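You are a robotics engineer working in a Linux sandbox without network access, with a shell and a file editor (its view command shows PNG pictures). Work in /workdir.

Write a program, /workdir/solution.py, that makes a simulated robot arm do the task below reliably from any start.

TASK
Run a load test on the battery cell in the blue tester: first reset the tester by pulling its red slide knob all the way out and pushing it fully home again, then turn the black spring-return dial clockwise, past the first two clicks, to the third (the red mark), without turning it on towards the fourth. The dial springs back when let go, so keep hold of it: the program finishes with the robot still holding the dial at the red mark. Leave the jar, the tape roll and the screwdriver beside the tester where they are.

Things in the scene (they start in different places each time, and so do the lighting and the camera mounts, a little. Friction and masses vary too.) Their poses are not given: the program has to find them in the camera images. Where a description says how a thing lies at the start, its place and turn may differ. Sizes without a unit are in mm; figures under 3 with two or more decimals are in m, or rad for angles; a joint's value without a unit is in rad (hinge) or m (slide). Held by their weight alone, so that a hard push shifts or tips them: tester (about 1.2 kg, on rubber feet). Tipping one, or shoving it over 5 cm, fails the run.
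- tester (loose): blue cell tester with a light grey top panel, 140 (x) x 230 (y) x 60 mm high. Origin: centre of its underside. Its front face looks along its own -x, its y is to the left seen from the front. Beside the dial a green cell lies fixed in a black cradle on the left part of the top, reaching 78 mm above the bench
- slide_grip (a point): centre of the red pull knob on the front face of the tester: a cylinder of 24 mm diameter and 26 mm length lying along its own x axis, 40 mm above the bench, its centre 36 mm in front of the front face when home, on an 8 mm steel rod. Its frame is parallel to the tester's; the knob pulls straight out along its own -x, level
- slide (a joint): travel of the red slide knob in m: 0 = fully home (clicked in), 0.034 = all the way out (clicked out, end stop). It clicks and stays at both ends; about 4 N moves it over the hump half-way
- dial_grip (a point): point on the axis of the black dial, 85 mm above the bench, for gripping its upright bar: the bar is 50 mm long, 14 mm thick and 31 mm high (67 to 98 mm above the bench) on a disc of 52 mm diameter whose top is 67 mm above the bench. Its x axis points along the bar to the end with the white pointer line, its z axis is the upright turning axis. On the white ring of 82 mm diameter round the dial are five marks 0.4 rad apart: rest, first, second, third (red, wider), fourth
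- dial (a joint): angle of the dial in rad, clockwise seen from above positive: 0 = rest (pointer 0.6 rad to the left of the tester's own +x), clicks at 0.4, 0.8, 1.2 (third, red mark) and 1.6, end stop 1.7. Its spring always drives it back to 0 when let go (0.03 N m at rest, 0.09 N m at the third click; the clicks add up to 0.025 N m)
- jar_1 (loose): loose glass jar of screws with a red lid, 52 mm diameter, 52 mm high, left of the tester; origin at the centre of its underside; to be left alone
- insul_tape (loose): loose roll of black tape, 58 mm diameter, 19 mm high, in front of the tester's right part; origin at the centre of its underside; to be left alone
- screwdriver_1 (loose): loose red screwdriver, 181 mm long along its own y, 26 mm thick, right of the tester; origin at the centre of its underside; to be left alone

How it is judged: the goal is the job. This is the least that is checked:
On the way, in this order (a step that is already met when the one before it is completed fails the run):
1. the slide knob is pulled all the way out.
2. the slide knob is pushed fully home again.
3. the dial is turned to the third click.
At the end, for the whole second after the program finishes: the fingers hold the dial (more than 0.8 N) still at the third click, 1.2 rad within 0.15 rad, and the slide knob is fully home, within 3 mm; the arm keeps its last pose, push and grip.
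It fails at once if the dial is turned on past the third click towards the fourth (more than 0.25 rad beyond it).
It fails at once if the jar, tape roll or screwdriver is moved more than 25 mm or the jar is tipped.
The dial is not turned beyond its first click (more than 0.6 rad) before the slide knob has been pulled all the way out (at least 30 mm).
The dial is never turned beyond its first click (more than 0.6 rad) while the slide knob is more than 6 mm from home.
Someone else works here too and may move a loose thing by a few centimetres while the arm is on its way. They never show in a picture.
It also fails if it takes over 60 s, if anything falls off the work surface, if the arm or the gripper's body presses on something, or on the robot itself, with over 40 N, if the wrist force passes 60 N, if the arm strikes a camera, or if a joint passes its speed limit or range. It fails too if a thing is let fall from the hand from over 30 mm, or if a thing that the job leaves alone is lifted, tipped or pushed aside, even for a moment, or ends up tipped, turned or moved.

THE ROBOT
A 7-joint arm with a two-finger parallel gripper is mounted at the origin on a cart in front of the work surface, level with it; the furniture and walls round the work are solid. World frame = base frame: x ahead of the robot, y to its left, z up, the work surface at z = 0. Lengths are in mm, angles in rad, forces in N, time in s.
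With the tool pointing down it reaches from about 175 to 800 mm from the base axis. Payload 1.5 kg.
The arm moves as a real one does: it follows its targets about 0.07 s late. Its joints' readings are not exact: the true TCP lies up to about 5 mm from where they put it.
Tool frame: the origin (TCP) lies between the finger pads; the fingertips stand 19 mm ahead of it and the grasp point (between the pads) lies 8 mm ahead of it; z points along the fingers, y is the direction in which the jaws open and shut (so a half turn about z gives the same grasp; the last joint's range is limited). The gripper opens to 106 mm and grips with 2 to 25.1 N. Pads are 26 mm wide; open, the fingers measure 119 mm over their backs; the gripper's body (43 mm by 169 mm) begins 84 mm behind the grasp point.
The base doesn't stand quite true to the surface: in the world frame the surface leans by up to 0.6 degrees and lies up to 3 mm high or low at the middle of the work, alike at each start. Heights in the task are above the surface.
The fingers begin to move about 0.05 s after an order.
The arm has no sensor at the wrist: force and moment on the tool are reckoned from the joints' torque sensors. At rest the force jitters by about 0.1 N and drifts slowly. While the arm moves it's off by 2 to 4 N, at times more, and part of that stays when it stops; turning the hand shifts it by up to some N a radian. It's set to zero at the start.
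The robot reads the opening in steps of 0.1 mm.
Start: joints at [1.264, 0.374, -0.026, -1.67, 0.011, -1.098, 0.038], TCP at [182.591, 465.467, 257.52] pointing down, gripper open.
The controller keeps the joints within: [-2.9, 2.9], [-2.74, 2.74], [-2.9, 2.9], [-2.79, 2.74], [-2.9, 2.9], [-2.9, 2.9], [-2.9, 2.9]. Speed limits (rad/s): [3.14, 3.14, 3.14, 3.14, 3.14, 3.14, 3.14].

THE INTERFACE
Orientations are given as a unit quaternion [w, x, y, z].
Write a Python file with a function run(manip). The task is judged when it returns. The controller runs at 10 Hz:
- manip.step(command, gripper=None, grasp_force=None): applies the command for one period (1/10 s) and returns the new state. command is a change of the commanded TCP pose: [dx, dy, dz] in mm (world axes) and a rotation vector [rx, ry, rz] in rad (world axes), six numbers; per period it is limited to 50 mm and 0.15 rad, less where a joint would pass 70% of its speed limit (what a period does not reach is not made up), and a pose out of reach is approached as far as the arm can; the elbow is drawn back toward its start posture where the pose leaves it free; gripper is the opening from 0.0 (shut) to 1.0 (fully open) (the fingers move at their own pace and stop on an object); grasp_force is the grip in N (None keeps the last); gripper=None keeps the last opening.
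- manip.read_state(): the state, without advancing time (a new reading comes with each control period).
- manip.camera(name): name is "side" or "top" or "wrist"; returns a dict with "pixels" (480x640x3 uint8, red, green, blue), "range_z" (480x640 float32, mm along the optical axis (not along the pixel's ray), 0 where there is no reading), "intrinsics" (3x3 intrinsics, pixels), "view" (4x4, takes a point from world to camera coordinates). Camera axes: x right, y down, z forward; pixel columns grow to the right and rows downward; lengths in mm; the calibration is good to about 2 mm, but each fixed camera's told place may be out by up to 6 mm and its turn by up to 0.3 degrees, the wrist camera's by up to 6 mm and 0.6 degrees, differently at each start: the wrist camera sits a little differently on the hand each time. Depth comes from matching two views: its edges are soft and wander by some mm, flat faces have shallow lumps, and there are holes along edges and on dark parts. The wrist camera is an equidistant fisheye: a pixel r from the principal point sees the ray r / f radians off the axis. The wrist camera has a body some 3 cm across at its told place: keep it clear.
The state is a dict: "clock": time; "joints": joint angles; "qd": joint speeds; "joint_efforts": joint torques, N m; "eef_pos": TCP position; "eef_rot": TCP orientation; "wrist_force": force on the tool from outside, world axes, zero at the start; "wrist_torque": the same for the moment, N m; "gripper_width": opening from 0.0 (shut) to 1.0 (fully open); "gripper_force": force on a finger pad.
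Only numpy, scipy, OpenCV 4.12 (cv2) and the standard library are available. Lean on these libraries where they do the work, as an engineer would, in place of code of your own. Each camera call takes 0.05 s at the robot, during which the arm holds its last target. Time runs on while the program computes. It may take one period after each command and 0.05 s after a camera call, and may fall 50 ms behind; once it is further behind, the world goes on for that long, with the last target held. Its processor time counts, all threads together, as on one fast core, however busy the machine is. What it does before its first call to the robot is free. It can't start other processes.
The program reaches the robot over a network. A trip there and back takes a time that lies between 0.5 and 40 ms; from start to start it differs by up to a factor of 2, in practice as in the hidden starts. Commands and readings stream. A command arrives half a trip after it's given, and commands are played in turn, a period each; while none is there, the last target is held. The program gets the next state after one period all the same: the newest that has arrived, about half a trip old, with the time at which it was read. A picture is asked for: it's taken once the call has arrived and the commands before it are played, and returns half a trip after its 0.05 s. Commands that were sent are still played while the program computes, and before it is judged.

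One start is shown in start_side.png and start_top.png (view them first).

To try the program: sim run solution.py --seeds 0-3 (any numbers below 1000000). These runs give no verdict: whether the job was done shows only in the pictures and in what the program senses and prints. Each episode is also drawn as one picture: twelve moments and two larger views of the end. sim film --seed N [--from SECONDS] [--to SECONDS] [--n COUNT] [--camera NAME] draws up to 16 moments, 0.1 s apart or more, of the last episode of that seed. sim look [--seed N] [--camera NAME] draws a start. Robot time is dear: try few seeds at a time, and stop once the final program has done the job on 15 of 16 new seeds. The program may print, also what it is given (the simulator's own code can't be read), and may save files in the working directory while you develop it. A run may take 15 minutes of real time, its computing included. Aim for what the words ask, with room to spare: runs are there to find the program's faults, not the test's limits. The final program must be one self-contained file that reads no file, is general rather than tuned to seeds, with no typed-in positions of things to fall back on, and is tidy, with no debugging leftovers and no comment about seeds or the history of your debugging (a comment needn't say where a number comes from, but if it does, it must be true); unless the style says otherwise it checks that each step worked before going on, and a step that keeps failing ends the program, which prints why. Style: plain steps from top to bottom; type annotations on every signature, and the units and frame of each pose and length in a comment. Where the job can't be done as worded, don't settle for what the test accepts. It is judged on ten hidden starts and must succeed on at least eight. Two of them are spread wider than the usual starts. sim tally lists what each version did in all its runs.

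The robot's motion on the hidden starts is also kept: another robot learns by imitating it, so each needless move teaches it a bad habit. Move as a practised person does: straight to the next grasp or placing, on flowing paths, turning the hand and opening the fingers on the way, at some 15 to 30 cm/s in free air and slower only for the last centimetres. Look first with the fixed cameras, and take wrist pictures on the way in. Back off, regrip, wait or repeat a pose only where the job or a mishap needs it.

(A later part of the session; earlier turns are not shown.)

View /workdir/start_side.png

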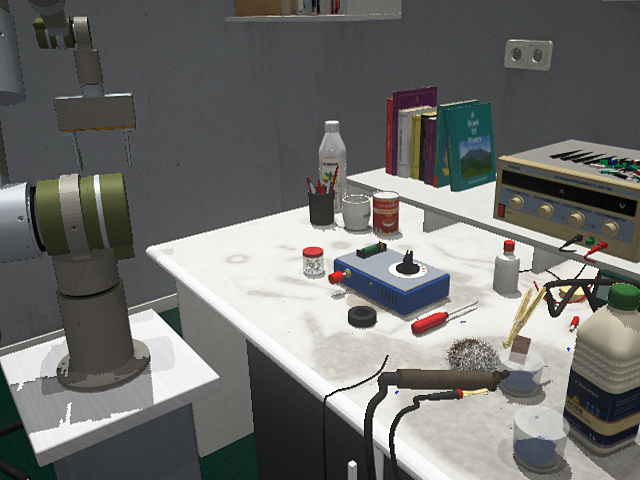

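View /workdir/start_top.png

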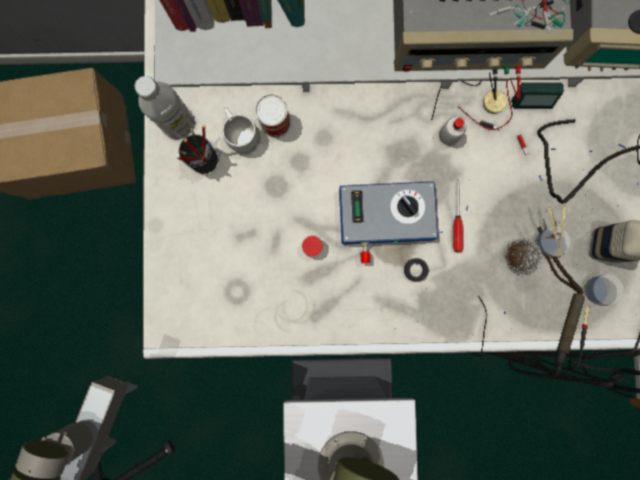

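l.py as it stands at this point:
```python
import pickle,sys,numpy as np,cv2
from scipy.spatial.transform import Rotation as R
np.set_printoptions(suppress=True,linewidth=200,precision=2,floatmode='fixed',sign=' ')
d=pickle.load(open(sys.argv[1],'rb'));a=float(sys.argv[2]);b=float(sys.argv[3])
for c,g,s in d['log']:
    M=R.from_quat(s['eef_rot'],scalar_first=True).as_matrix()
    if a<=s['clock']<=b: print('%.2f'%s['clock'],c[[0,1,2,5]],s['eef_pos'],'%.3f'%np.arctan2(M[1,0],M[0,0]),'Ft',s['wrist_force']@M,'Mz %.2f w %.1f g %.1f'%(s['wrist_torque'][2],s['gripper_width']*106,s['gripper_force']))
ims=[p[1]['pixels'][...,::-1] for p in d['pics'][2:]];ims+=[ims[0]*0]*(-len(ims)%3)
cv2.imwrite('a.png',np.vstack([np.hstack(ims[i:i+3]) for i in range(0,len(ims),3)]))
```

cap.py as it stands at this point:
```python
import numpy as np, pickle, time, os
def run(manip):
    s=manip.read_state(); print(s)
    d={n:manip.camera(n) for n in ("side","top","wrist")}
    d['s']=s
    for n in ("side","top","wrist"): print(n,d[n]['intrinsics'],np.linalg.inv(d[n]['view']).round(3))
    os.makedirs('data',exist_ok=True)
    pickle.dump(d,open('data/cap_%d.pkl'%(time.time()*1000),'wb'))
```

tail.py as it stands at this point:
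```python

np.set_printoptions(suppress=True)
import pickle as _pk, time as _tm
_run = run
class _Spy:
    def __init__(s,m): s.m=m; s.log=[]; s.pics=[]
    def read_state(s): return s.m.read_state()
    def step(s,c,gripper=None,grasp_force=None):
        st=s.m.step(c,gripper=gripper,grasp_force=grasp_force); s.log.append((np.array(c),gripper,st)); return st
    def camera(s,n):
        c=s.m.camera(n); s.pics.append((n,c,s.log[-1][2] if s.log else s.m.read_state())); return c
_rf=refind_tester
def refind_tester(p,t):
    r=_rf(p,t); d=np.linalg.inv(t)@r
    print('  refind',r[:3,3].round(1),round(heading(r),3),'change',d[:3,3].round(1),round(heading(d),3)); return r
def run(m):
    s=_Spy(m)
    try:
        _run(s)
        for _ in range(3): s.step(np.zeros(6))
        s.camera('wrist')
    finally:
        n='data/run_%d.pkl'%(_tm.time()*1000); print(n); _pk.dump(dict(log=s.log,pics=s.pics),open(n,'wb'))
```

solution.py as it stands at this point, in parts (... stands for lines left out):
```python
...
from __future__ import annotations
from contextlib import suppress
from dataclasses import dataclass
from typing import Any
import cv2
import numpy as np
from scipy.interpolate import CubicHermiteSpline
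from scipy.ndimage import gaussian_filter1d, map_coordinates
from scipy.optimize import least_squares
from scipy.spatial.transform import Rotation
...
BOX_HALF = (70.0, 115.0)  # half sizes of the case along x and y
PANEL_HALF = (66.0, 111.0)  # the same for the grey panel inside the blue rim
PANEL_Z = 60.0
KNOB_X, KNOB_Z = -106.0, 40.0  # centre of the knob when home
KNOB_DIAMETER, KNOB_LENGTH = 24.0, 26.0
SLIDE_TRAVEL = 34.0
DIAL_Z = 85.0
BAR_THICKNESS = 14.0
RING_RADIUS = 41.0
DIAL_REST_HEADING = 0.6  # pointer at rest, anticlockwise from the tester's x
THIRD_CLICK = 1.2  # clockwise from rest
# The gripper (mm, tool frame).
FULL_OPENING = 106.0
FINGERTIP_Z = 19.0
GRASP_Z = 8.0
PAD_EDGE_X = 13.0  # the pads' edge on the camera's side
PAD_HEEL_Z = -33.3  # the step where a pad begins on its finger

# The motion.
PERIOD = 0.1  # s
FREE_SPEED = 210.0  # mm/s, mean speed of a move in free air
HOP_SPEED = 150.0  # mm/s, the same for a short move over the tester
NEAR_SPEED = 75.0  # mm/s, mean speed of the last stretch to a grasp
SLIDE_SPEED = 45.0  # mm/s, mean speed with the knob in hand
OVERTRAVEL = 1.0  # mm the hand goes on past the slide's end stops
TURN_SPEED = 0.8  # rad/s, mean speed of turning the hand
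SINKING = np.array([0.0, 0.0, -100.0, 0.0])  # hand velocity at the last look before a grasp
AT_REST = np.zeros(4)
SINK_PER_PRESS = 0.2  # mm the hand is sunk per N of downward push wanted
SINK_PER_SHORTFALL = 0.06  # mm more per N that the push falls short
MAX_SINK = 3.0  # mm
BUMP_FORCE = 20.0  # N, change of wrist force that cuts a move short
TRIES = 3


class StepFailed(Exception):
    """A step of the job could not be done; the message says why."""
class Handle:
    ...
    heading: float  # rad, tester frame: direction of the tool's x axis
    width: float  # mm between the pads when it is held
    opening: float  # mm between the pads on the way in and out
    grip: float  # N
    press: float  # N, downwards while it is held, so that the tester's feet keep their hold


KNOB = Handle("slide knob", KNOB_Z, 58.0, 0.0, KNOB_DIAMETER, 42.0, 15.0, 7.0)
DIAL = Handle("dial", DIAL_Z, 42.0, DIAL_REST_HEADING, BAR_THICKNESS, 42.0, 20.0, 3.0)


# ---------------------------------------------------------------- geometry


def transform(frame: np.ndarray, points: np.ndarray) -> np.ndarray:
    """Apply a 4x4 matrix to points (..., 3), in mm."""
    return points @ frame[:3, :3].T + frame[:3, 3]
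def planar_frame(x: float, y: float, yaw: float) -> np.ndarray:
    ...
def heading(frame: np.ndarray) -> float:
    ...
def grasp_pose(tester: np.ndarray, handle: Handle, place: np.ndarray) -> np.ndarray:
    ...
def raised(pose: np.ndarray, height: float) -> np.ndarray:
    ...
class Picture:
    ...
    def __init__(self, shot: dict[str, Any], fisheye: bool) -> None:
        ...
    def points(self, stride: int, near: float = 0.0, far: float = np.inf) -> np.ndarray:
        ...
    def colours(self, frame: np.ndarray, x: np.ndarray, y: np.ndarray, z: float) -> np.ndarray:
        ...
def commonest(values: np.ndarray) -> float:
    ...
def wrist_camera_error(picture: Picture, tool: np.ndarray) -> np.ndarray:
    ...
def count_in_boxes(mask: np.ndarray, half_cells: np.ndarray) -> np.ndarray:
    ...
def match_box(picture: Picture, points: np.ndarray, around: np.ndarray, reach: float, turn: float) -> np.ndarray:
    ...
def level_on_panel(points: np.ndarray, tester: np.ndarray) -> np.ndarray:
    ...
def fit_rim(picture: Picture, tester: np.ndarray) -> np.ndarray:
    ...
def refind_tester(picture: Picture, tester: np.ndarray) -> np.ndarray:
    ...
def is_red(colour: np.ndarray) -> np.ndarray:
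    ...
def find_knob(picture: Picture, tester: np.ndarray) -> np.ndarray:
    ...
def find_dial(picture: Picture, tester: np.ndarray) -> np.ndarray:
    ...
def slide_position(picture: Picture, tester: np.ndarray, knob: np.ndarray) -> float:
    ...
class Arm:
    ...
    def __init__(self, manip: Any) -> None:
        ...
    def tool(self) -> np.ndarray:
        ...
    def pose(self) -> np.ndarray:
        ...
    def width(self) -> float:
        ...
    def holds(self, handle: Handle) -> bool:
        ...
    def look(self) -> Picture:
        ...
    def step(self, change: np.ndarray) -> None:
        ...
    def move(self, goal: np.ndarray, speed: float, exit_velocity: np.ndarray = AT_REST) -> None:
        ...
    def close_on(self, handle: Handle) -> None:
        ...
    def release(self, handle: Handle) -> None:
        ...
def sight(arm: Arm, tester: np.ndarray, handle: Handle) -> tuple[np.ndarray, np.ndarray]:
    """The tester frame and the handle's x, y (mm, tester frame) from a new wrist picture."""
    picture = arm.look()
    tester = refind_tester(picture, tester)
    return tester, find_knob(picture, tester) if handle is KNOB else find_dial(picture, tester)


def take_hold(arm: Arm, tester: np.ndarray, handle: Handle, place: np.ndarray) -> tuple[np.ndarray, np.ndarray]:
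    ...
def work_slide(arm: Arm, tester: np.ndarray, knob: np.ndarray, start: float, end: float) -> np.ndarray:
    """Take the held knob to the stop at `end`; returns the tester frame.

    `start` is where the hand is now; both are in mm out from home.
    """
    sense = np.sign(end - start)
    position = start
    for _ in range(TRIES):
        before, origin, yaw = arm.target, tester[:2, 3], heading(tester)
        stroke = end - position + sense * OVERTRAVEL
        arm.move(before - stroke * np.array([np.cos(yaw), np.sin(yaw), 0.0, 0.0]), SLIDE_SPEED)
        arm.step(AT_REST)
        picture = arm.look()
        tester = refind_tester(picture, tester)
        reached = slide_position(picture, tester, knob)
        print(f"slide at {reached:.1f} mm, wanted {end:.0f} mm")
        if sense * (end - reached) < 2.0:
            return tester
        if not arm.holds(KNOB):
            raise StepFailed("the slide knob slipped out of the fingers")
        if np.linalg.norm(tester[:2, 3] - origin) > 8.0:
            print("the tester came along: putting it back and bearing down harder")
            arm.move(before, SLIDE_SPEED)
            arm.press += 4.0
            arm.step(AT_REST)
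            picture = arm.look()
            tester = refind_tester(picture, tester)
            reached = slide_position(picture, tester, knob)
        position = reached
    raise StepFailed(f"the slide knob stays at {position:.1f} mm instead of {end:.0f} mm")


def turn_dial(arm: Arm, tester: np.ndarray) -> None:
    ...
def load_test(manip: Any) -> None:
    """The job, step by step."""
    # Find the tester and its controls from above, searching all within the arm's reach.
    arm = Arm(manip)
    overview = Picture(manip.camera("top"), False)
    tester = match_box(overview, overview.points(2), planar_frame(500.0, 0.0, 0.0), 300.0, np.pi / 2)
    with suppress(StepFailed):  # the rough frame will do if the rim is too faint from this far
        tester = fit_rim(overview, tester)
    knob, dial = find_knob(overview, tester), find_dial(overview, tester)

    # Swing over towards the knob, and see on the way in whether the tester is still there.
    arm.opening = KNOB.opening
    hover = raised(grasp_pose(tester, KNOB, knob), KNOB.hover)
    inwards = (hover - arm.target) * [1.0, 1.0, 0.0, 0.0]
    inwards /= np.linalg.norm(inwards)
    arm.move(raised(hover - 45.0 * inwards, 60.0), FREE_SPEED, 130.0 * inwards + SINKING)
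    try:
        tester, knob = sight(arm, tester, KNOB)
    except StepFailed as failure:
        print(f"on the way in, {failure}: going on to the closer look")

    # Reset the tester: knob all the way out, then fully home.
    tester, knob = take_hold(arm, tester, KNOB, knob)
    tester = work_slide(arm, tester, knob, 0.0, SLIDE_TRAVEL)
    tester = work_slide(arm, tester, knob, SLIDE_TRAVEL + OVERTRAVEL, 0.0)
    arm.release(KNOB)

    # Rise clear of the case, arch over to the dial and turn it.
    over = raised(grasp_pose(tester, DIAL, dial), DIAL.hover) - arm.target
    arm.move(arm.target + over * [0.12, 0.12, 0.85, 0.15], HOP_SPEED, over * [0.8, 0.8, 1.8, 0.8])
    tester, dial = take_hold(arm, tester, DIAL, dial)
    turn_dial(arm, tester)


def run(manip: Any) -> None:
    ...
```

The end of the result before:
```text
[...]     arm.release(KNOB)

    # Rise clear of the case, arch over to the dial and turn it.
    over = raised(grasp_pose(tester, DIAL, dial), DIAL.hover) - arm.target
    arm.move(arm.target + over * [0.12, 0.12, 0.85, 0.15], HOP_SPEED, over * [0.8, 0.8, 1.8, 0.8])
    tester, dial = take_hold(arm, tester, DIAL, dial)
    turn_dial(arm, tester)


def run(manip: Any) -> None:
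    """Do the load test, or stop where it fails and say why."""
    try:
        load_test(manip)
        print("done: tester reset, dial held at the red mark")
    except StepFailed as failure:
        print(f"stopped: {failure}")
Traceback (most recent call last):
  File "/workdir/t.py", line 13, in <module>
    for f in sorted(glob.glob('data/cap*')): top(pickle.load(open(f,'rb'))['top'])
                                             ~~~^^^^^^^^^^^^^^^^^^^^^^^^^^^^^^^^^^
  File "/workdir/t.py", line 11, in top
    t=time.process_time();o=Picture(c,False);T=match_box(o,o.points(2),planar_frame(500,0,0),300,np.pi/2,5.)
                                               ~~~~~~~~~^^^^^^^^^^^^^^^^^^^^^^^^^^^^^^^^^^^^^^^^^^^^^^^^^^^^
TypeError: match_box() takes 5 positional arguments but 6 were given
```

```bash
cd /workdir; cat > fa.py <<'E'
_th=take_hold
def take_hold(arm,tester,handle,place):
    return _th(arm,tester@(planar_frame(30,-28,0.15) if handle is KNOB else planar_frame(-28,28,-0.15)),handle,place)
E
cat > fb.py <<'E'
object.__setattr__(KNOB,'press',0.01)
E
cat > fc.py <<'E'
_si=sight;_n=[0]
def sight(arm,tester,handle):
    t,p=_si(arm,tester,handle);_n[0]+=1
    return t,(p+[0,20] if _n[0]<=2 else p)
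E
for v in a:4 b:1 c:8; do cat solution.py tail.py f${v%:*}.py > dev.py; sim run dev.py --seeds ${v#*:} | grep -v drawn; done
```

```text
seed 4: ran (12.26 s, 0.1 s of it while the program computed)
  peaks (forces smoothed over 0.04 s; joint_speed as a share of its limit): {'wrist_N': 11.07, 'joint_speed': 0.34}
  printed:
      refind [561.   35.9  -3. ] -0.277 change [ 3.6  3.5 -3. ] 0.015
      refind [561.2  34.9  -2. ] -0.277 change [-25.2  31.2   1. ] -0.15
    the slide knob is 49 mm from where it was: moving over
      refind [561.5  34.8  -2.3] -0.277 change [ 0.3 -0.  -0.3] 0.0
      refind [561.3  34.3  -2.3] -0.277 change [-0.  -0.5 -0. ] -0.0
    slide at 33.8 mm, wanted 34 mm
      refind [562.   34.1  -2. ] -0.277 change [0.6 0.  0.3] -0.0
    slide at 0.8 mm, wanted 0 mm
      refind [560.3  35.4  -1.4] -0.277 change [ 29.8 -23.1   0.7] 0.151
    the dial is 42 mm from where it was: moving over
      refind [558.2  28.1  -1.1] -0.276 change [-0.  -7.5  0.3] 0.001
      refind [561.4  35.2  -0.9] -0.276 change [1.1 7.7 0.2] -0.0
    dial at 1.197 rad, wanted 1.2 rad
    done: tester reset, dial held at the red mark
    data/run_1799221587530.pkl
1 run
seed 1: ran (10.3 s, 0.09 s of it while the program computed)
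  peaks (forces smoothed over 0.04 s; joint_speed as a share of its limit): {'wrist_N': 15.84, 'joint_speed': 0.17}
  printed:
      refind [596.3  58.6  -3. ] 0.021 change [ 2.  -3.7 -3. ] 0.007
      refind [596.8  57.6  -2.2] 0.019 change [ 0.5 -1.   0.8] -0.001
      refind [567.7  57.4  -1.8] 0.022 change [-29.1   0.4   0.5] 0.003
    slide at 5.2 mm, wanted 34 mm
    the tester came along: putting it back and bearing down harder
      refind [596.8  55.7  -1.9] 0.008 change [29.  -2.4 -0.1] -0.014
      refind [571.3  59.7  -1.9] 0.03 change [-25.4   4.3  -0. ] 0.022
    slide at 7.0 mm, wanted 34 mm
    the tester came along: putting it back and bearing down harder
      refind [590.   53.7  -1.9] 0.005 change [18.5 -6.6  0. ] -0.025
      refind [589.1  53.7  -2. ] 0.006 change [-0.8 -0.  -0.1] 0.001
    slide at 30.0 mm, wanted 34 mm
    stopped: the slide knob stays at 30.0 mm instead of 34 mm
    data/run_1799221635509.pkl
1 run
seed 8: ran (13.53 s, 0.07 s of it while the program computed)
  peaks (forces smoothed over 0.04 s; joint_speed as a share of its limit): {'wrist_N': 26.68, 'joint_speed': 0.34}
  printed:
      refind [627.2 167.5  -1.3] 0.349 change [-0.5  3.7 -1.3] 0.001
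      refind [627.7 167.9  -1.2] 0.349 change [0.6 0.2 0.1] 0.0
    no hold on the slide knob, the hand bumped into something: rising to look again
      refind [627.7 168.2  -1.2] 0.348 change [0.1 0.3 0. ] -0.001
    the slide knob is 20 mm from where it was: moving over
      refind [628.  167.5  -1.2] 0.348 change [ 0.  -0.8  0. ] -0.0
      refind [627.7 167.2  -1.3] 0.349 change [-0.4 -0.2 -0.2] 0.0
    slide at 33.8 mm, wanted 34 mm
      refind [628.2 167.6  -1.2] 0.35 change [0.6 0.3 0.1] 0.002
    slide at 0.0 mm, wanted 0 mm
      refind [629.1 165.4  -0.5] 0.352 change [ 0.1 -2.4  0.7] 0.002
      refind [627.7 169.6  -0.7] 0.35 change [ 0.1  4.4 -0.1] -0.002
    dial at 1.196 rad, wanted 1.2 rad
    done: tester reset, dial held at the red mark
    data/run_1799221693086.pkl
1 run
```

```bash
cd /workdir; python3 l.py data/run_1799221635509.pkl 3.5 20
```

```text
3.59 [ 0.02 -0.00 -1.37 -0.00] [ 490.52  114.85   46.69] 0.019 Ft [-2.91 -2.58  0.35] Mz 0.13 w 42.0 g 0.0
3.69 [-0.86  0.32  0.00  0.00] [ 490.53  114.82   46.03] 0.019 Ft [-2.84 -2.05  0.27] Mz 0.11 w 37.2 g 0.0
3.79 [ 0.00  0.00  0.00  0.00] [ 489.37  114.87   45.58] 0.019 Ft [-3.01 -2.52  2.26] Mz 0.13 w 23.6 g 15.0
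3.89 [ 0.00  0.00 -0.12  0.00] [ 489.37  114.86   45.60] 0.019 Ft [-3.01 -2.54  2.67] Mz 0.15 w 23.6 g 15.0
3.99 [-1.50 -0.03 -0.02  0.00] [ 489.31  114.86   45.64] 0.019 Ft [-2.48 -2.40  3.88] Mz 0.12 w 23.6 g 15.0
4.09 [-3.96 -0.08 -0.07  0.00] [ 487.45  114.83   45.67] 0.019 Ft [-1.29 -2.91  6.36] Mz 0.17 w 23.6 g 15.0
4.19 [-5.60 -0.11 -0.15  0.00] [ 483.54  114.50   45.76] 0.020 Ft [ 0.18 -1.80  6.96] Mz 0.19 w 23.6 g 15.0
4.29 [-6.42 -0.13 -0.04  0.00] [ 476.50  114.63   45.73] 0.022 Ft [-1.51 -2.69  6.25] Mz 0.25 w 23.6 g 15.0
4.39 [-6.42 -0.13  0.04  0.00] [ 469.46  114.83   45.80] 0.022 Ft [-2.81 -2.28  7.12] Mz 0.18 w 23.6 g 15.0
4.49 [-5.60 -0.11 -0.05  0.00] [ 463.56  114.74   46.05] 0.022 Ft [-1.91 -0.95  6.96] Mz 0.11 w 23.6 g 15.0
4.59 [-3.96 -0.08  0.01  0.00] [ 458.21  114.71   45.98] 0.021 Ft [-2.57 -1.22  6.83] Mz 0.14 w 23.6 g 15.0
4.69 [-1.50 -0.03  0.01  0.00] [ 455.26  114.76   46.00] 0.020 Ft [-2.84 -0.96  6.06] Mz 0.11 w 23.6 g 15.0
4.79 [ 0.00  0.00  0.05  0.00] [ 454.78  114.84   46.00] 0.020 Ft [-2.19 -0.74  6.02] Mz 0.12 w 23.6 g 15.0
4.95 [ 1.50  0.03  0.00  0.00] [ 454.76  114.86   45.86] 0.020 Ft [-2.45 -0.79  5.70] Mz 0.11 w 23.6 g 15.0
5.05 [ 3.96  0.08  0.02  0.00] [ 456.20  114.89   46.10] 0.020 Ft [-3.83 -1.31  5.06] Mz 0.13 w 23.6 g 15.0
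5.15 [ 5.60  0.11  0.04  0.00] [ 459.95  115.05   45.89] 0.019 Ft [-6.05 -2.76  2.75] Mz 0.17 w 23.6 g 15.0
5.25 [ 6.42  0.13  0.14  0.00] [ 463.08  115.36   45.56] 0.015 Ft [-10.71  -3.90  -1.15] Mz 0.05 w 23.6 g 15.0
5.35 [ 6.42  0.13  0.15  0.00] [ 472.32  114.52   45.68] 0.012 Ft [-6.64 -1.37  2.48] Mz -0.15 w 23.6 g 15.0
5.45 [ 5.60  0.11 -0.13  0.00] [ 479.46  114.16   45.68] 0.014 Ft [-7.31 -0.19  1.60] Mz -0.25 w 23.6 g 15.0
5.55 [ 3.96  0.08  0.05  0.00] [ 484.41  114.50   45.67] 0.014 Ft [-7.39 -0.93  1.49] Mz -0.25 w 23.6 g 15.0
5.65 [ 1.50  0.03  0.01  0.00] [ 488.63  114.56   45.74] 0.016 Ft [-7.32 -0.52  3.46] Mz -0.28 w 23.6 g 15.0
5.75 [ 0.00  0.00 -1.16  0.00] [ 489.57  114.67   45.62] 0.017 Ft [-7.40 -0.54  0.27] Mz -0.30 w 23.6 g 15.0
5.90 [-1.49 -0.01  0.19  0.00] [ 489.58  114.69   45.52] 0.017 Ft [-8.99 -0.06 -3.29] Mz -0.34 w 23.6 g 15.0
6.00 [-3.94 -0.03  0.21  0.00] [ 489.49  114.65   45.60] 0.017 Ft [-6.21  0.29  0.09] Mz -0.36 w 23.6 g 15.1
6.10 [-5.57 -0.04 -0.21  0.00] [ 486.11  114.56   45.66] 0.018 Ft [-2.20  0.18  3.23] Mz -0.28 w 23.6 g 15.0
6.20 [-6.38 -0.05 -0.19  0.00] [ 479.67  114.49   45.63] 0.026 Ft [-2.39  0.01  3.32] Mz -0.02 w 23.6 g 15.0
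6.30 [-6.38 -0.05 -0.01  0.00] [ 472.24  115.73   45.59] 0.028 Ft [-2.63 -1.30  3.13] Mz 0.12 w 23.6 g 15.0
6.40 [-5.57 -0.04  0.01  0.00] [ 465.28  116.36   45.55] 0.028 Ft [-3.12 -1.10  1.75] Mz 0.13 w 23.6 g 15.0
6.50 [-3.94 -0.03  0.08  0.00] [ 459.85  116.41   45.54] 0.027 Ft [-1.00 -1.02  2.11] Mz 0.20 w 23.6 g 15.0
6.60 [-1.49 -0.01 -0.02  0.00] [ 456.46  116.15   45.51] 0.025 Ft [-0.35 -2.02  1.72] Mz 0.28 w 23.6 g 15.0
6.70 [ 0.00  0.00  0.02  0.00] [ 455.96  116.08   45.51] 0.024 Ft [ 0.01 -2.48  1.22] Mz 0.36 w 23.6 g 15.0
6.85 [ 1.49  0.01  0.03  0.00] [ 455.92  116.07   45.50] 0.023 Ft [ 0.14 -3.46  1.01] Mz 0.39 w 23.6 g 15.0
6.95 [ 3.94  0.03  0.01  0.00] [ 456.41  116.09   45.48] 0.023 Ft [-1.82 -4.35 -0.63] Mz 0.44 w 23.6 g 15.0
7.05 [ 5.57  0.04  0.10  0.00] [ 461.08  116.21   45.45] 0.022 Ft [-2.08 -3.99 -1.72] Mz 0.41 w 23.6 g 15.0
7.15 [ 6.38  0.05  0.07  0.00] [ 462.88  116.21   45.23] 0.018 Ft [-10.63  -4.93  -9.89] Mz 0.23 w 23.6 g 15.0
7.25 [ 6.38  0.05  0.50  0.00] [ 466.88  115.27   45.14] 0.013 Ft [-13.06  -3.77 -10.24] Mz 0.06 w 23.6 g 15.0
7.35 [ 5.57  0.04  0.03  0.00] [ 475.05  113.95   45.29] 0.006 Ft [-9.75 -1.74 -6.83] Mz -0.18 w 23.6 g 15.0
7.45 [ 3.94  0.03 -0.21  0.00] [ 479.23  113.32   45.22] 0.003 Ft [-12.04  -2.02  -9.33] Mz -0.24 w 23.6 g 15.0
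7.55 [ 1.49  0.01  0.15  0.00] [ 481.44  113.02   45.20] 0.002 Ft [-13.00  -1.92 -10.39] Mz -0.25 w 23.6 g 15.0
7.65 [ 0.00  0.00 -0.97  0.00] [ 482.82  112.91   45.16] 0.002 Ft [-12.01  -1.99 -11.44] Mz -0.24 w 23.6 g 15.0
7.80 [-1.48 -0.01  0.06  0.00] [ 482.80  112.92   45.03] 0.002 Ft [-12.79  -1.94 -14.57] Mz -0.22 w 23.6 g 15.0
7.90 [-3.91 -0.02  0.19  0.00] [ 482.72  112.89   45.08] 0.002 Ft [ -9.60  -2.05 -11.63] Mz -0.23 w 23.6 g 15.0
8.00 [-5.53 -0.03 -0.18  0.00] [ 482.54  112.88   45.24] 0.003 Ft [-2.77 -0.40 -5.99] Mz -0.25 w 23.6 g 15.0
8.10 [-6.33 -0.03 -0.35  0.00] [ 478.60  112.85   45.22] 0.003 Ft [-1.14 -0.17 -5.57] Mz -0.26 w 23.6 g 15.0
8.20 [-6.33 -0.03 -0.03  0.00] [ 473.03  112.83   45.18] 0.007 Ft [ 0.90 -0.56 -5.00] Mz -0.20 w 23.6 g 15.0
8.30 [-5.53 -0.03 -0.03  0.00] [ 463.60  112.81   44.92] 0.009 Ft [-3.79  0.92 -8.57] Mz -0.37 w 23.6 g 15.0
8.40 [-3.91 -0.02  0.21  0.00] [ 454.75  112.82   44.61] 0.010 Ft [ -7.10   0.57 -10.30] Mz -0.33 w 23.6 g 15.0
8.50 [-1.48 -0.01  0.11  0.00] [ 452.74  112.80   44.89] 0.010 Ft [-5.73  0.74 -9.01] Mz -0.34 w 23.6 g 15.0
8.60 [ 0.00  0.00 -0.08  0.00] [ 452.13  112.79   44.87] 0.010 Ft [-5.87  0.46 -8.50] Mz -0.33 w 23.6 g 15.0
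8.75 [ 0.00  0.00  0.00  0.00] [ 452.12  112.79   44.85] 0.010 Ft [-5.95  0.49 -8.78] Mz -0.32 w 23.6 g 15.0
8.85 [ 0.00  0.00  0.00  0.00] [ 452.11  112.79   44.83] 0.009 Ft [-5.99  0.30 -8.68] Mz -0.29 w 23.6 g 15.0
8.95 [ 0.00  0.00  0.00  0.00] [ 452.08  112.79   44.78] 0.009 Ft [-5.99  0.31 -8.68] Mz -0.30 w 23.6 g 15.0
```

```bash
cd /workdir; python3 - <<'E'
s=open('solution.py').read()
def rep(a,b):
    global s
    assert s.count(a)==1,a
    s=s.replace(a,b)
rep("42.0, 15.0, 7.0)","42.0, 15.0, 11.0)")
rep("MAX_SINK = 3.0","MAX_SINK = 4.0")
rep('''BAR_THICKNESS, 42.0, 20.0, 3.0)
''','''BAR_THICKNESS, 42.0, 20.0, 3.0)
PULL_LIFT = 4.0  # N of the knob's press that make up for the arm's tendency to rise as it pulls
''')
rep('''    """Take the held knob to the stop at `end`; returns the tester frame.

    `start` is where the hand is now; both are in mm out from home.
    """
''','''    """Take the held knob from the stop at `start` to that at `end` (mm out); returns the tester frame."""
''')
rep('''        stroke = end - position + sense * OVERTRAVEL
        arm.move(before - stroke * np.array([np.cos(yaw), np.sin(yaw), 0.0, 0.0]), SLIDE_SPEED)
''','''        outwards = -np.array([np.cos(yaw), np.sin(yaw), 0.0, 0.0])
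        stroke = end - position + sense * OVERTRAVEL + (arm.pose() - before) @ outwards
        arm.move(before + stroke * outwards, SLIDE_SPEED)
''')
rep("    tester = work_slide(arm, tester, knob, SLIDE_TRAVEL + OVERTRAVEL, 0.0)","    arm.press -= PULL_LIFT\n    tester = work_slide(arm, tester, knob, SLIDE_TRAVEL, 0.0)")
open('solution.py','w').write(s)
t=open('tail.py').read().replace("round(heading(d),3));","round(heading(d),3),'pitch',r[2,0].round(4));");open('tail.py','w').write(t)
E
echo "object.__setattr__(KNOB,'press',4.01)" > fb.py
cat solution.py tail.py fb.py > dev.py; sim run dev.py --seeds 1 | grep -v drawn
cat solution.py tail.py > dev.py; sim run dev.py --seeds 1 | grep -v drawn; python3 l.py $(ls data/run*|tail -1) 3.5 6.4;  sim run dev.py --seeds 9 | grep -v drawn; python3 l.py $(ls data/run*|tail -1) 3.7 6.8
```

```text
seed 1: ran (11.55 s, 0.09 s of it while the program computed)
  peaks (forces smoothed over 0.04 s; joint_speed as a share of its limit): {'wrist_N': 6.14, 'joint_speed': 0.33}
  printed:
      refind [596.3  58.6  -3. ] 0.021 change [ 2.  -3.7 -3. ] 0.007 pitch -0.0005
      refind [596.8  57.6  -2.2] 0.019 change [ 0.5 -1.   0.8] -0.001 pitch 0.0009
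      refind [596.   56.9  -2.2] 0.022 change [-0.9 -0.7  0. ] 0.002 pitch -0.0042
    slide at 33.5 mm, wanted 34 mm
      refind [594.9  57.8  -1.9] 0.018 change [-1.1  0.9  0.3] -0.004 pitch 0.0015
    slide at 0.5 mm, wanted 0 mm
      refind [593.7  55.3  -1. ] 0.021 change [-1.2 -2.5  0.9] 0.003 pitch -0.0019
      refind [594.7  58.8  -0.8] 0.019 change [1.  3.5 0.2] -0.002 pitch 0.0007
    dial at 1.197 rad, wanted 1.2 rad
    done: tester reset, dial held at the red mark
    data/run_1799221769671.pkl
1 run
seed 1: ran (11.55 s, 0.09 s of it while the program computed)
  peaks (forces smoothed over 0.04 s; joint_speed as a share of its limit): {'wrist_N': 11.03, 'joint_speed': 0.33}
  printed:
      refind [596.3  58.6  -3. ] 0.021 change [ 2.  -3.7 -3. ] 0.007 pitch -0.0005
      refind [596.8  57.6  -2.2] 0.019 change [ 0.5 -1.   0.8] -0.001 pitch 0.0009
      refind [596.5  56.8  -1.9] 0.018 change [-0.4 -0.8  0.4] -0.001 pitch 0.003
    slide at 33.5 mm, wanted 34 mm
      refind [597.1  56.6  -1.9] 0.016 change [ 0.6 -0.3  0. ] -0.002 pitch 0.0021
    slide at 0.8 mm, wanted 0 mm
      refind [596.1  54.1  -1. ] 0.019 change [-1.  -2.4  0.9] 0.002 pitch -0.002
      refind [597.1  57.8  -0.8] 0.018 change [1.  3.7 0.2] -0.001 pitch 0.0008
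    dial at 1.197 rad, wanted 1.2 rad
    done: tester reset, dial held at the red mark
    data/run_1799221809848.pkl
1 run
3.59 [ 0.02 -0.00 -1.37 -0.00] [ 490.52  114.85   46.69] 0.019 Ft [-2.91 -2.58  0.35] Mz 0.13 w 42.0 g 0.0
3.69 [-0.86  0.32  0.00  0.00] [ 490.53  114.82   46.03] 0.019 Ft [-2.84 -2.05  0.27] Mz 0.11 w 37.2 g 0.0
3.79 [ 0.00  0.00  0.00  0.00] [ 489.37  114.87   45.58] 0.019 Ft [-3.01 -2.52  2.26] Mz 0.13 w 23.6 g 15.0
3.89 [ 0.00  0.00 -2.98  0.00] [ 489.52  114.87   45.44] 0.019 Ft [-4.72 -2.68 -2.67] Mz 0.14 w 23.6 g 15.0
3.99 [-1.51 -0.03  0.30  0.00] [ 489.48  114.86   45.13] 0.019 Ft [ -6.13  -3.26 -10.59] Mz 0.12 w 23.6 g 15.0
4.09 [-3.98 -0.08  0.47  0.00] [ 489.36  114.85   45.28] 0.019 Ft [-2.25 -3.34 -4.70] Mz 0.16 w 23.6 g 15.0
4.19 [-5.63 -0.11 -0.35  0.00] [ 486.04  114.76   45.32] 0.019 Ft [-0.84 -2.72 -3.44] Mz 0.13 w 23.6 g 15.0
4.29 [-6.45 -0.13 -0.08  0.00] [ 481.24  114.67   45.27] 0.019 Ft [ 0.39 -3.35 -3.54] Mz 0.13 w 23.6 g 15.0
4.39 [-6.45 -0.13  0.01  0.00] [ 471.75  114.54   44.78] 0.019 Ft [-3.78 -3.03 -5.46] Mz 0.02 w 23.6 g 15.0
4.49 [-5.63 -0.11  0.11  0.00] [ 461.04  114.41   44.38] 0.019 Ft [-7.10 -1.40 -8.97] Mz -0.12 w 23.6 g 15.0
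4.59 [-3.98 -0.08  0.21  0.00] [ 457.51  114.35   44.58] 0.019 Ft [-4.98 -1.22 -6.43] Mz -0.08 w 23.6 g 15.0
4.69 [-1.51 -0.03 -0.15  0.00] [ 455.23  114.31   44.70] 0.018 Ft [-4.30 -0.76 -5.76] Mz -0.10 w 23.6 g 15.0
4.79 [ 0.00  0.00 -0.04  0.00] [ 455.16  114.33   44.65] 0.019 Ft [-3.21 -0.29 -5.48] Mz -0.10 w 23.6 g 15.0
4.95 [ 1.53  0.03  1.02  0.00] [ 455.15  114.32   44.63] 0.019 Ft [-3.02 -0.28 -5.34] Mz -0.11 w 23.6 g 15.0
5.05 [ 4.04  0.07 -0.01  0.00] [ 455.59  114.34   45.23] 0.019 Ft [-5.22 -0.60 -4.77] Mz -0.09 w 23.6 g 15.0
5.15 [ 5.71  0.10 -0.03  0.00] [ 458.73  114.39   45.19] 0.019 Ft [-6.49 -1.46 -7.51] Mz -0.04 w 23.6 g 15.0
5.25 [ 6.54  0.12  0.17  0.00] [ 463.56  114.48   45.16] 0.019 Ft [-8.33 -2.42 -9.16] Mz 0.03 w 23.6 g 15.0
5.35 [ 6.54  0.12  0.10  0.00] [ 470.96  114.59   45.26] 0.019 Ft [-6.37 -1.23 -7.40] Mz -0.04 w 23.6 g 15.0
5.45 [ 5.71  0.10 -0.11  0.00] [ 481.43  114.72   45.44] 0.019 Ft [-1.52  0.62 -2.60] Mz -0.17 w 23.6 g 15.0
5.55 [ 4.04  0.07 -0.29  0.00] [ 486.10  114.81   45.33] 0.019 Ft [-2.86 -0.34 -5.99] Mz -0.09 w 23.6 g 15.0
5.65 [ 1.53  0.03  0.20  0.00] [ 488.83  114.85   45.28] 0.019 Ft [-4.94 -0.58 -7.72] Mz -0.12 w 23.6 g 15.0
5.75 [ 0.00  0.00  0.10  0.00] [ 489.05  114.86   45.29] 0.019 Ft [-5.29 -0.62 -8.24] Mz -0.12 w 23.6 g 15.0
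5.90 [ 0.00  0.00  1.34  0.00] [ 488.00  115.16   44.34] 0.020 Ft [-5.51 -1.23 -0.87] Mz -0.04 w 28.5 g 0.0
6.00 [-0.04  0.03  5.17  0.00] [ 487.53  115.58   46.12] 0.022 Ft [-5.96 -1.16 -0.49] Mz -0.07 w 40.1 g 0.0
6.10 [ 0.49 -0.43 13.30  0.01] [ 486.99  114.78   54.58] 0.024 Ft [-4.84 -1.66  1.25] Mz 0.02 w 41.8 g 0.0
6.20 [ 1.93 -1.71 18.09  0.02] [ 489.82  114.25   71.62] 0.035 Ft [-5.83 -2.15  0.57] Mz 0.00 w 42.0 g 0.0
6.30 [ 4.28 -3.78 19.55  0.03] [ 492.72  111.93   91.01] 0.055 Ft [-5.73 -2.56  1.24] Mz 0.06 w 42.0 g 0.0
6.40 [ 7.53 -6.66 17.68  0.04] [ 498.60  107.25  110.49] 0.088 Ft [-5.73 -1.95 -0.72] Mz -0.01 w 42.0 g 0.0
seed 9: ran (11.83 s, 0.07 s of it while the program computed)
  peaks (forces smoothed over 0.04 s; joint_speed as a share of its limit): {'wrist_N': 12.35, 'joint_speed': 0.33}
  printed:
      refind [589.4  76.5  -1.4] 0.71 change [-4.3  5.4 -1.4] 0.006 pitch 0.0106
      refind [589.4  76.3  -0.7] 0.71 change [-0.2 -0.2  0.7] -0.0 pitch 0.0137
      refind [588.5  75.2  -0.1] 0.708 change [-1.3 -0.2  0.7] -0.001 pitch 0.0128
    slide at 33.0 mm, wanted 34 mm
      refind [589.1  75.8  -0.4] 0.708 change [ 0.8  0.  -0.4] -0.001 pitch 0.0144
    slide at 0.2 mm, wanted 0 mm
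      refind [590.9  74.4  -1.1] 0.71 change [ 0.5 -2.2 -0.7] 0.002 pitch 0.0123
      refind [589.6  75.9  -1.4] 0.708 change [-0.   2.  -0.2] -0.002 pitch 0.0102
    dial at 1.197 rad, wanted 1.2 rad
    done: tester reset, dial held at the red mark
    data/run_1799221860134.pkl
1 run
3.77 [-0.04  0.02 -1.39 -0.00] [ 470.29   52.00   46.45] 0.709 Ft [-1.12  1.30  2.24] Mz 0.15 w 42.0 g 0.0
3.88 [-0.86  0.18  0.00  0.00] [ 470.25   51.93   45.85] 0.710 Ft [-0.90  1.96  2.26] Mz 0.19 w 37.2 g 0.0
3.98 [ 0.00  0.00  0.00  0.00] [ 469.27   52.01   45.44] 0.710 Ft [-1.03  2.04  2.67] Mz 0.15 w 23.6 g 15.0
4.08 [ 0.00  0.00 -2.88  0.00] [ 469.30   52.00   45.28] 0.710 Ft [-1.26  0.22 -1.99] Mz 0.09 w 23.6 g 15.0
4.17 [-1.15 -0.99  0.28  0.00] [ 469.27   51.93   44.95] 0.710 Ft [-1.73 -1.90 -9.78] Mz 0.12 w 23.6 g 15.0
4.28 [-3.02 -2.60  0.47  0.00] [ 468.91   51.64   44.91] 0.711 Ft [ 0.83 -1.64 -7.87] Mz 0.11 w 23.6 g 15.0
4.38 [-4.28 -3.68 -0.11  0.00] [ 466.33   49.44   45.01] 0.711 Ft [ 2.24 -2.26 -5.72] Mz 0.01 w 23.6 g 15.0
4.47 [-4.90 -4.21 -0.13  0.00] [ 462.75   46.38   44.82] 0.711 Ft [ 3.05 -2.84 -3.89] Mz -0.01 w 23.6 g 15.0
4.58 [-4.90 -4.21 -0.11  0.00] [ 457.16   41.63   44.65] 0.711 Ft [ 1.57 -2.05 -6.23] Mz 0.03 w 23.6 g 15.0
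4.67 [-4.28 -3.68  0.14  0.00] [ 448.60   34.37   44.54] 0.710 Ft [-5.45 -0.27 -9.55] Mz 0.27 w 23.6 g 15.0
4.78 [-3.02 -2.60  0.20  0.00] [ 445.46   31.67   44.57] 0.710 Ft [-2.81 -0.62 -7.30] Mz 0.26 w 23.6 g 15.0
4.88 [-1.15 -0.99 -0.14  0.00] [ 443.63   30.09   44.65] 0.710 Ft [-1.75 -1.00 -6.33] Mz 0.19 w 23.6 g 15.0
4.97 [ 0.00  0.00 -0.06  0.00] [ 443.47   29.97   44.53] 0.710 Ft [-1.33 -1.30 -6.41] Mz 0.16 w 23.6 g 15.0
5.13 [ 1.18  1.01  1.04  0.00] [ 443.48   29.98   44.57] 0.710 Ft [-1.27 -1.19 -6.17] Mz 0.18 w 23.6 g 15.0
5.23 [ 3.10  2.66 -0.01  0.00] [ 443.91   30.38   45.16] 0.709 Ft [-2.76 -0.61 -3.66] Mz 0.18 w 23.6 g 15.0
5.33 [ 4.38  3.76 -0.15  0.00] [ 446.50   32.59   45.15] 0.709 Ft [-5.45 -0.69 -4.80] Mz 0.26 w 23.6 g 15.0
5.43 [ 5.03  4.31  0.07  0.00] [ 450.87   36.30   45.10] 0.709 Ft [-5.79 -0.59 -6.34] Mz 0.26 w 23.6 g 15.0
5.53 [ 5.03  4.31  0.09  0.00] [ 457.29   41.75   45.16] 0.709 Ft [-4.15 -0.77 -4.15] Mz 0.34 w 23.6 g 15.0
5.63 [ 4.38  3.76 -0.13  0.00] [ 465.87   49.08   45.28] 0.711 Ft [ 0.76 -1.59 -2.68] Mz 0.09 w 23.6 g 15.0
5.73 [ 3.10  2.66 -0.09  0.00] [ 467.46   50.41   45.15] 0.710 Ft [-1.59 -1.56 -6.24] Mz 0.16 w 23.6 g 15.0
5.83 [ 1.18  1.01  0.21  0.00] [ 469.27   51.98   45.17] 0.710 Ft [-2.86 -1.33 -6.04] Mz 0.17 w 23.6 g 15.0
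5.93 [ 0.00  0.00 -0.01  0.00] [ 469.28   51.99   45.18] 0.710 Ft [-3.40 -1.36 -5.74] Mz 0.19 w 23.6 g 15.0
6.08 [ 0.00  0.00  1.32  0.00] [ 469.54   52.09   44.61] 0.710 Ft [-2.65  0.48  1.04] Mz 0.18 w 28.5 g 0.0
6.18 [-0.05  0.00  5.30  0.00] [ 468.22   52.18   46.33] 0.711 Ft [-2.24  0.23  2.74] Mz 0.18 w 40.1 g 0.0
6.28 [ 0.65 -0.02 13.61  0.01] [ 468.46   52.32   55.11] 0.715 Ft [-2.10  1.45  4.00] Mz 0.26 w 41.8 g 0.0
6.38 [ 2.56 -0.10 18.52  0.02] [ 470.94   52.71   72.08] 0.726 Ft [-2.17  0.82  3.29] Mz 0.21 w 42.0 g 0.0
6.48 [ 5.67 -0.21 20.01  0.03] [ 474.75   52.31   92.05] 0.745 Ft [-1.35  1.76  2.05] Mz 0.22 w 42.0 g 0.0
6.58 [ 9.99 -0.37 18.09  0.04] [ 482.38   51.94  111.97] 0.777 Ft [-1.32 -1.35  1.84] Mz 0.02 w 42.0 g 0.0
6.68 [14.65 -0.54 14.08  0.06] [ 494.36   51.60  128.77] 0.824 Ft [-1.51  0.06  1.55] Mz 0.13 w 42.0 g 0.0
6.78 [17.96 -0.67 10.41  0.07] [ 510.33   50.92  141.33] 0.884 Ft [-1.92 -0.72  2.00] Mz 0.07 w 42.0 g 0.0
```

```bash
cd /workdir; sed -i 's/42.0, 15.0, 11.0)/42.0, 15.0, 9.5)/; s/^PULL_LIFT = 4.0/PULL_LIFT = 2.5/' solution.py
python3 - <<'E'
s=open('/workdir/solution.py').read()
def rep(a,b):
    global s
    assert s.count(a)==1,a
    s=s.replace(a,b)
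rep('''KNOB = Handle("slide knob", KNOB_Z, 58.0, 0.0, KNOB_DIAMETER, 42.0, 15.0, 9.5)
DIAL = Handle("dial", DIAL_Z, 42.0, DIAL_REST_HEADING, BAR_THICKNESS, 42.0, 20.0, 3.0)
''','''KNOB = Handle("slide knob", height=KNOB_Z, hover=58.0, heading=0.0,
              width=KNOB_DIAMETER, opening=42.0, grip=15.0, press=9.5)
DIAL = Handle("dial", height=DIAL_Z, hover=42.0, heading=DIAL_REST_HEADING,
              width=BAR_THICKNESS, opening=42.0, grip=20.0, press=3.0)
''')
rep('''    arm.opening = KNOB.opening
    hover = raised(grasp_pose(tester, KNOB, knob), KNOB.hover)
    inwards = (hover - arm.target) * [1.0, 1.0, 0.0, 0.0]
''','''    arm.opening = KNOB.opening
    hover = raised(grasp_pose(tester, KNOB, knob), KNOB.hover)  # hand pose
    inwards = (hover - arm.target) * [1.0, 1.0, 0.0, 0.0]  # level direction, world frame
''')
rep('''    over = raised(grasp_pose(tester, DIAL, dial), DIAL.hover) - arm.target
    arm.move(arm.target + over * [0.12, 0.12, 0.85, 0.15], HOP_SPEED, over * [0.8, 0.8, 1.8, 0.8])
    tester, dial = take_hold(arm, tester, DIAL, dial)
''','''    arm.opening = DIAL.opening
    way = raised(grasp_pose(tester, DIAL, dial), DIAL.hover) - arm.target  # change of hand pose
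    clear = arm.target + way * [0.12, 0.12, 0.85, 0.15]  # hand pose: most of the rise, little of the rest
    arm.move(clear, HOP_SPEED, exit_velocity=way * [0.8, 0.8, 1.8, 0.8])
    tester, _ = take_hold(arm, tester, DIAL, dial)
''')
rep("find_dial(overview, tester)\n","find_dial(overview, tester)  # x, y in mm, tester frame\n")
rep('''def sight(''','''def sight(''')
rep("    return tester, find_knob(picture, tester) if handle is KNOB else find_dial(picture, tester)","    find = find_knob if handle is KNOB else find_dial\n    return tester, find(picture, tester)")
rep("    # Find the tester and its controls from above, searching all within the arm's reach.\n    arm = Arm(manip)\n","    arm = Arm(manip)\n\n    # Find the tester and its controls from above, searching the bench ahead as far as the arm reaches.\n")
rep("planar_frame(500.0, 0.0, 0.0), 300.0, np.pi / 2)","SEARCH_CENTRE, SEARCH_REACH, np.pi / 2)")
rep("overview.points(2), SEARCH_CENTRE,","overview.points(2), planar_frame(*SEARCH_CENTRE, 0.0),")
rep("# The motion.","# The part of the bench that is searched for the tester's centre (mm, world frame).\nSEARCH_CENTRE = (500.0, 0.0)  # the middle of the arm's reach, straight ahead\nSEARCH_REACH = 350.0\n\n# The motion.")
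open('/workdir/solution.py','w').write(s)
E
sed -n 1,85p solution.py; awk 'length>120' solution.py; sim run solution.py --seeds 100-107
```

```text
"""Load test on the cell tester: reset the slide knob, then hold the dial at the red mark.

Lengths are in mm, angles in rad, forces in N, times in s.
World frame: the robot's base, z up.
Tester frame: origin at the centre of its underside, front face towards -x, z up.
Tool frame: origin at the TCP, z along the fingers, jaws along y, camera on the +x side.
A frame is a 4x4 matrix that takes its own coordinates to the world's.
A hand pose is [x, y, z, yaw]: the TCP in the world frame with the fingers pointing down,
and the heading of the tool's x axis. A hand velocity is the same per second.
"""
from __future__ import annotations

from contextlib import suppress
from dataclasses import dataclass
from typing import Any

import cv2
import numpy as np
from scipy.interpolate import CubicHermiteSpline
from scipy.ndimage import gaussian_filter1d, map_coordinates
from scipy.optimize import least_squares
from scipy.spatial.transform import Rotation

# The tester (mm, tester frame; dial angles in rad).
BOX_HALF = (70.0, 115.0)  # half sizes of the case along x and y
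PANEL_HALF = (66.0, 111.0)  # the same for the grey panel inside the blue rim
PANEL_Z = 60.0
KNOB_X, KNOB_Z = -106.0, 40.0  # centre of the knob when home
KNOB_DIAMETER, KNOB_LENGTH = 24.0, 26.0
SLIDE_TRAVEL = 34.0
DIAL_Z = 85.0
BAR_THICKNESS = 14.0
RING_RADIUS = 41.0
DIAL_REST_HEADING = 0.6  # pointer at rest, anticlockwise from the tester's x
THIRD_CLICK = 1.2  # clockwise from rest

# The gripper (mm, tool frame).
FULL_OPENING = 106.0
FINGERTIP_Z = 19.0
GRASP_Z = 8.0
PAD_EDGE_X = 13.0  # the pads' edge on the camera's side
PAD_HEEL_Z = -33.3  # the step where a pad begins on its finger

# The part of the bench that is searched for the tester's centre (mm, world frame).
SEARCH_CENTRE = (500.0, 0.0)  # the middle of the arm's reach, straight ahead
SEARCH_REACH = 350.0

# The motion.
PERIOD = 0.1  # s
FREE_SPEED = 210.0  # mm/s, mean speed of a move in free air
HOP_SPEED = 150.0  # mm/s, the same for a short move over the tester
NEAR_SPEED = 75.0  # mm/s, mean speed of the last stretch to a grasp
SLIDE_SPEED = 45.0  # mm/s, mean speed with the knob in hand
OVERTRAVEL = 1.0  # mm the hand goes on past the slide's end stops
TURN_SPEED = 0.8  # rad/s, mean speed of turning the hand
SINKING = np.array([0.0, 0.0, -100.0, 0.0])  # hand velocity at the last look before a grasp
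AT_REST = np.zeros(4)
SINK_PER_PRESS = 0.2  # mm the hand is sunk per N of downward push wanted
SINK_PER_SHORTFALL = 0.06  # mm more per N that the push falls short
MAX_SINK = 4.0  # mm
BUMP_FORCE = 20.0  # N, change of wrist force that cuts a move short
TRIES = 3


class StepFailed(Exception):
    """A step of the job could not be done; the message says why."""


@dataclass(frozen=True)
class Handle:
    """How to take hold of one of the tester's controls."""

    name: str
    height: float  # mm, tester frame: where the grasp point goes
    hover: float  # mm the hand stands above the grasp at the last look
    heading: float  # rad, tester frame: direction of the tool's x axis
    width: float  # mm between the pads when it is held
    opening: float  # mm between the pads on the way in and out
    grip: float  # N
    press: float  # N, downwards while it is held, so that the tester's feet keep their hold


KNOB = Handle("slide knob", height=KNOB_Z, hover=58.0, heading=0.0,
              width=KNOB_DIAMETER, opening=42.0, grip=15.0, press=9.5)
DIAL = Handle("dial", height=DIAL_Z, hover=42.0, heading=DIAL_REST_HEADING,
seed 100: ran (11.07 s, 0.06 s of it while the program computed)
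  peaks (forces smoothed over 0.04 s; joint_speed as a share of its limit): {'wrist_N': 10.29, 'joint_speed': 0.33}
  printed:
    slide at 34.0 mm, wanted 34 mm
    slide at 0.5 mm, wanted 0 mm
    dial at 1.195 rad, wanted 1.2 rad
    done: tester reset, dial held at the red mark
seed 101: ran (11.31 s)
  peaks (forces smoothed over 0.04 s; joint_speed as a share of its limit): {'wrist_N': 10.57, 'joint_speed': 0.33}
  printed:
    slide at 32.8 mm, wanted 34 mm
    slide at 0.2 mm, wanted 0 mm
    dial at 1.196 rad, wanted 1.2 rad
    done: tester reset, dial held at the red mark
seed 102: ran (11.13 s, 0.12 s of it while the program computed)
  peaks (forces smoothed over 0.04 s; joint_speed as a share of its limit): {'wrist_N': 12.27, 'joint_speed': 0.32}
  printed:
    slide at 33.8 mm, wanted 34 mm
    slide at 0.2 mm, wanted 0 mm
    dial at 1.196 rad, wanted 1.2 rad
    done: tester reset, dial held at the red mark
seed 103: ran (12.06 s, 0.05 s of it while the program computed)
  peaks (forces smoothed over 0.04 s; joint_speed as a share of its limit): {'wrist_N': 11.89, 'joint_speed': 0.33}
  printed:
    slide at 33.2 mm, wanted 34 mm
    slide at 0.2 mm, wanted 0 mm
    dial at 1.199 rad, wanted 1.2 rad
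    done: tester reset, dial held at the red mark
seed 104: ran (10.91 s)
  peaks (forces smoothed over 0.04 s; joint_speed as a share of its limit): {'wrist_N': 10.14, 'joint_speed': 0.33}
  printed:
    slide at 33.0 mm, wanted 34 mm
    slide at 0.2 mm, wanted 0 mm
    dial at 1.196 rad, wanted 1.2 rad
    done: tester reset, dial held at the red mark
seed 105: ran (11.09 s, 0.08 s of it while the program computed)
  peaks (forces smoothed over 0.04 s; joint_speed as a share of its limit): {'wrist_N': 10.5, 'joint_speed': 0.34}
  printed:
    slide at 33.2 mm, wanted 34 mm
    slide at 0.8 mm, wanted 0 mm
    dial at 1.196 rad, wanted 1.2 rad
    done: tester reset, dial held at the red mark
seed 106: ran (11.8 s, 0.09 s of it while the program computed)
  peaks (forces smoothed over 0.04 s; joint_speed as a share of its limit): {'wrist_N': 10.55, 'joint_speed': 0.34}
  printed:
    slide at 33.0 mm, wanted 34 mm
    slide at 0.2 mm, wanted 0 mm
    dial at 1.196 rad, wanted 1.2 rad
    done: tester reset, dial held at the red mark
seed 107: ran (1.45 s, 0.05 s of it while the program computed)
  peaks (forces smoothed over 0.04 s; joint_speed as a share of its limit): {'wrist_N': 0.08, 'joint_speed': 0.0}
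  printed:
    stopped: the red knob is not in view
seed 100 drawn, picture: /workdir/pics/film_39_100.png
seed 101 drawn, picture: /workdir/pics/film_39_101.png
seed 102 drawn, picture: /workdir/pics/film_39_102.png
seed 103 drawn, picture: /workdir/pics/film_39_103.png
seed 104 drawn, picture: /workdir/pics/film_39_104.png
seed 105 drawn, picture: /workdir/pics/film_39_105.png
seed 106 drawn, picture: /workdir/pics/film_39_106.png
8 run
```

```bash
cd /workdir; sim run cap.py --seeds 107 >/dev/null; cat > t4.py <<'E'
import pickle,glob,numpy as np,cv2
from solution import *
np.set_printoptions(suppress=True,precision=2)
o=Picture(pickle.load(open(sorted(glob.glob('data/cap*'))[-1],'rb'))['top'],False);T=match_box(o,o.points(2),planar_frame(500,0,0),350,np.pi/2)
print(T[:3,3],heading(T))
try: T=fit_rim(o,T);print(T[:3,3],heading(T))
except StepFailed as e: print(e)
x=np.arange(100,-180,-.6);y=np.arange(200,-200,-.6);c=o.colours(T,x[:,None],y[None],40.)
im=(np.exp(c)-8)[...,::-1].astype('u1');r=np.clip((c[...,0]-c[...,1:].max(-1))*255,0,255).astype('u1');print(r.max()/255)
cv2.imwrite('a.png',np.hstack([cv2.resize(o.pixels[...,::-1],(623,len(x))),im,cv2.cvtColor(r,8)]))
E
python3 t4.py
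```

View /workdir/a.png

```text
[990.66 -27.6    0.  ] 0.7292036732051056
the tester's blue rim is not in view
1.0
```

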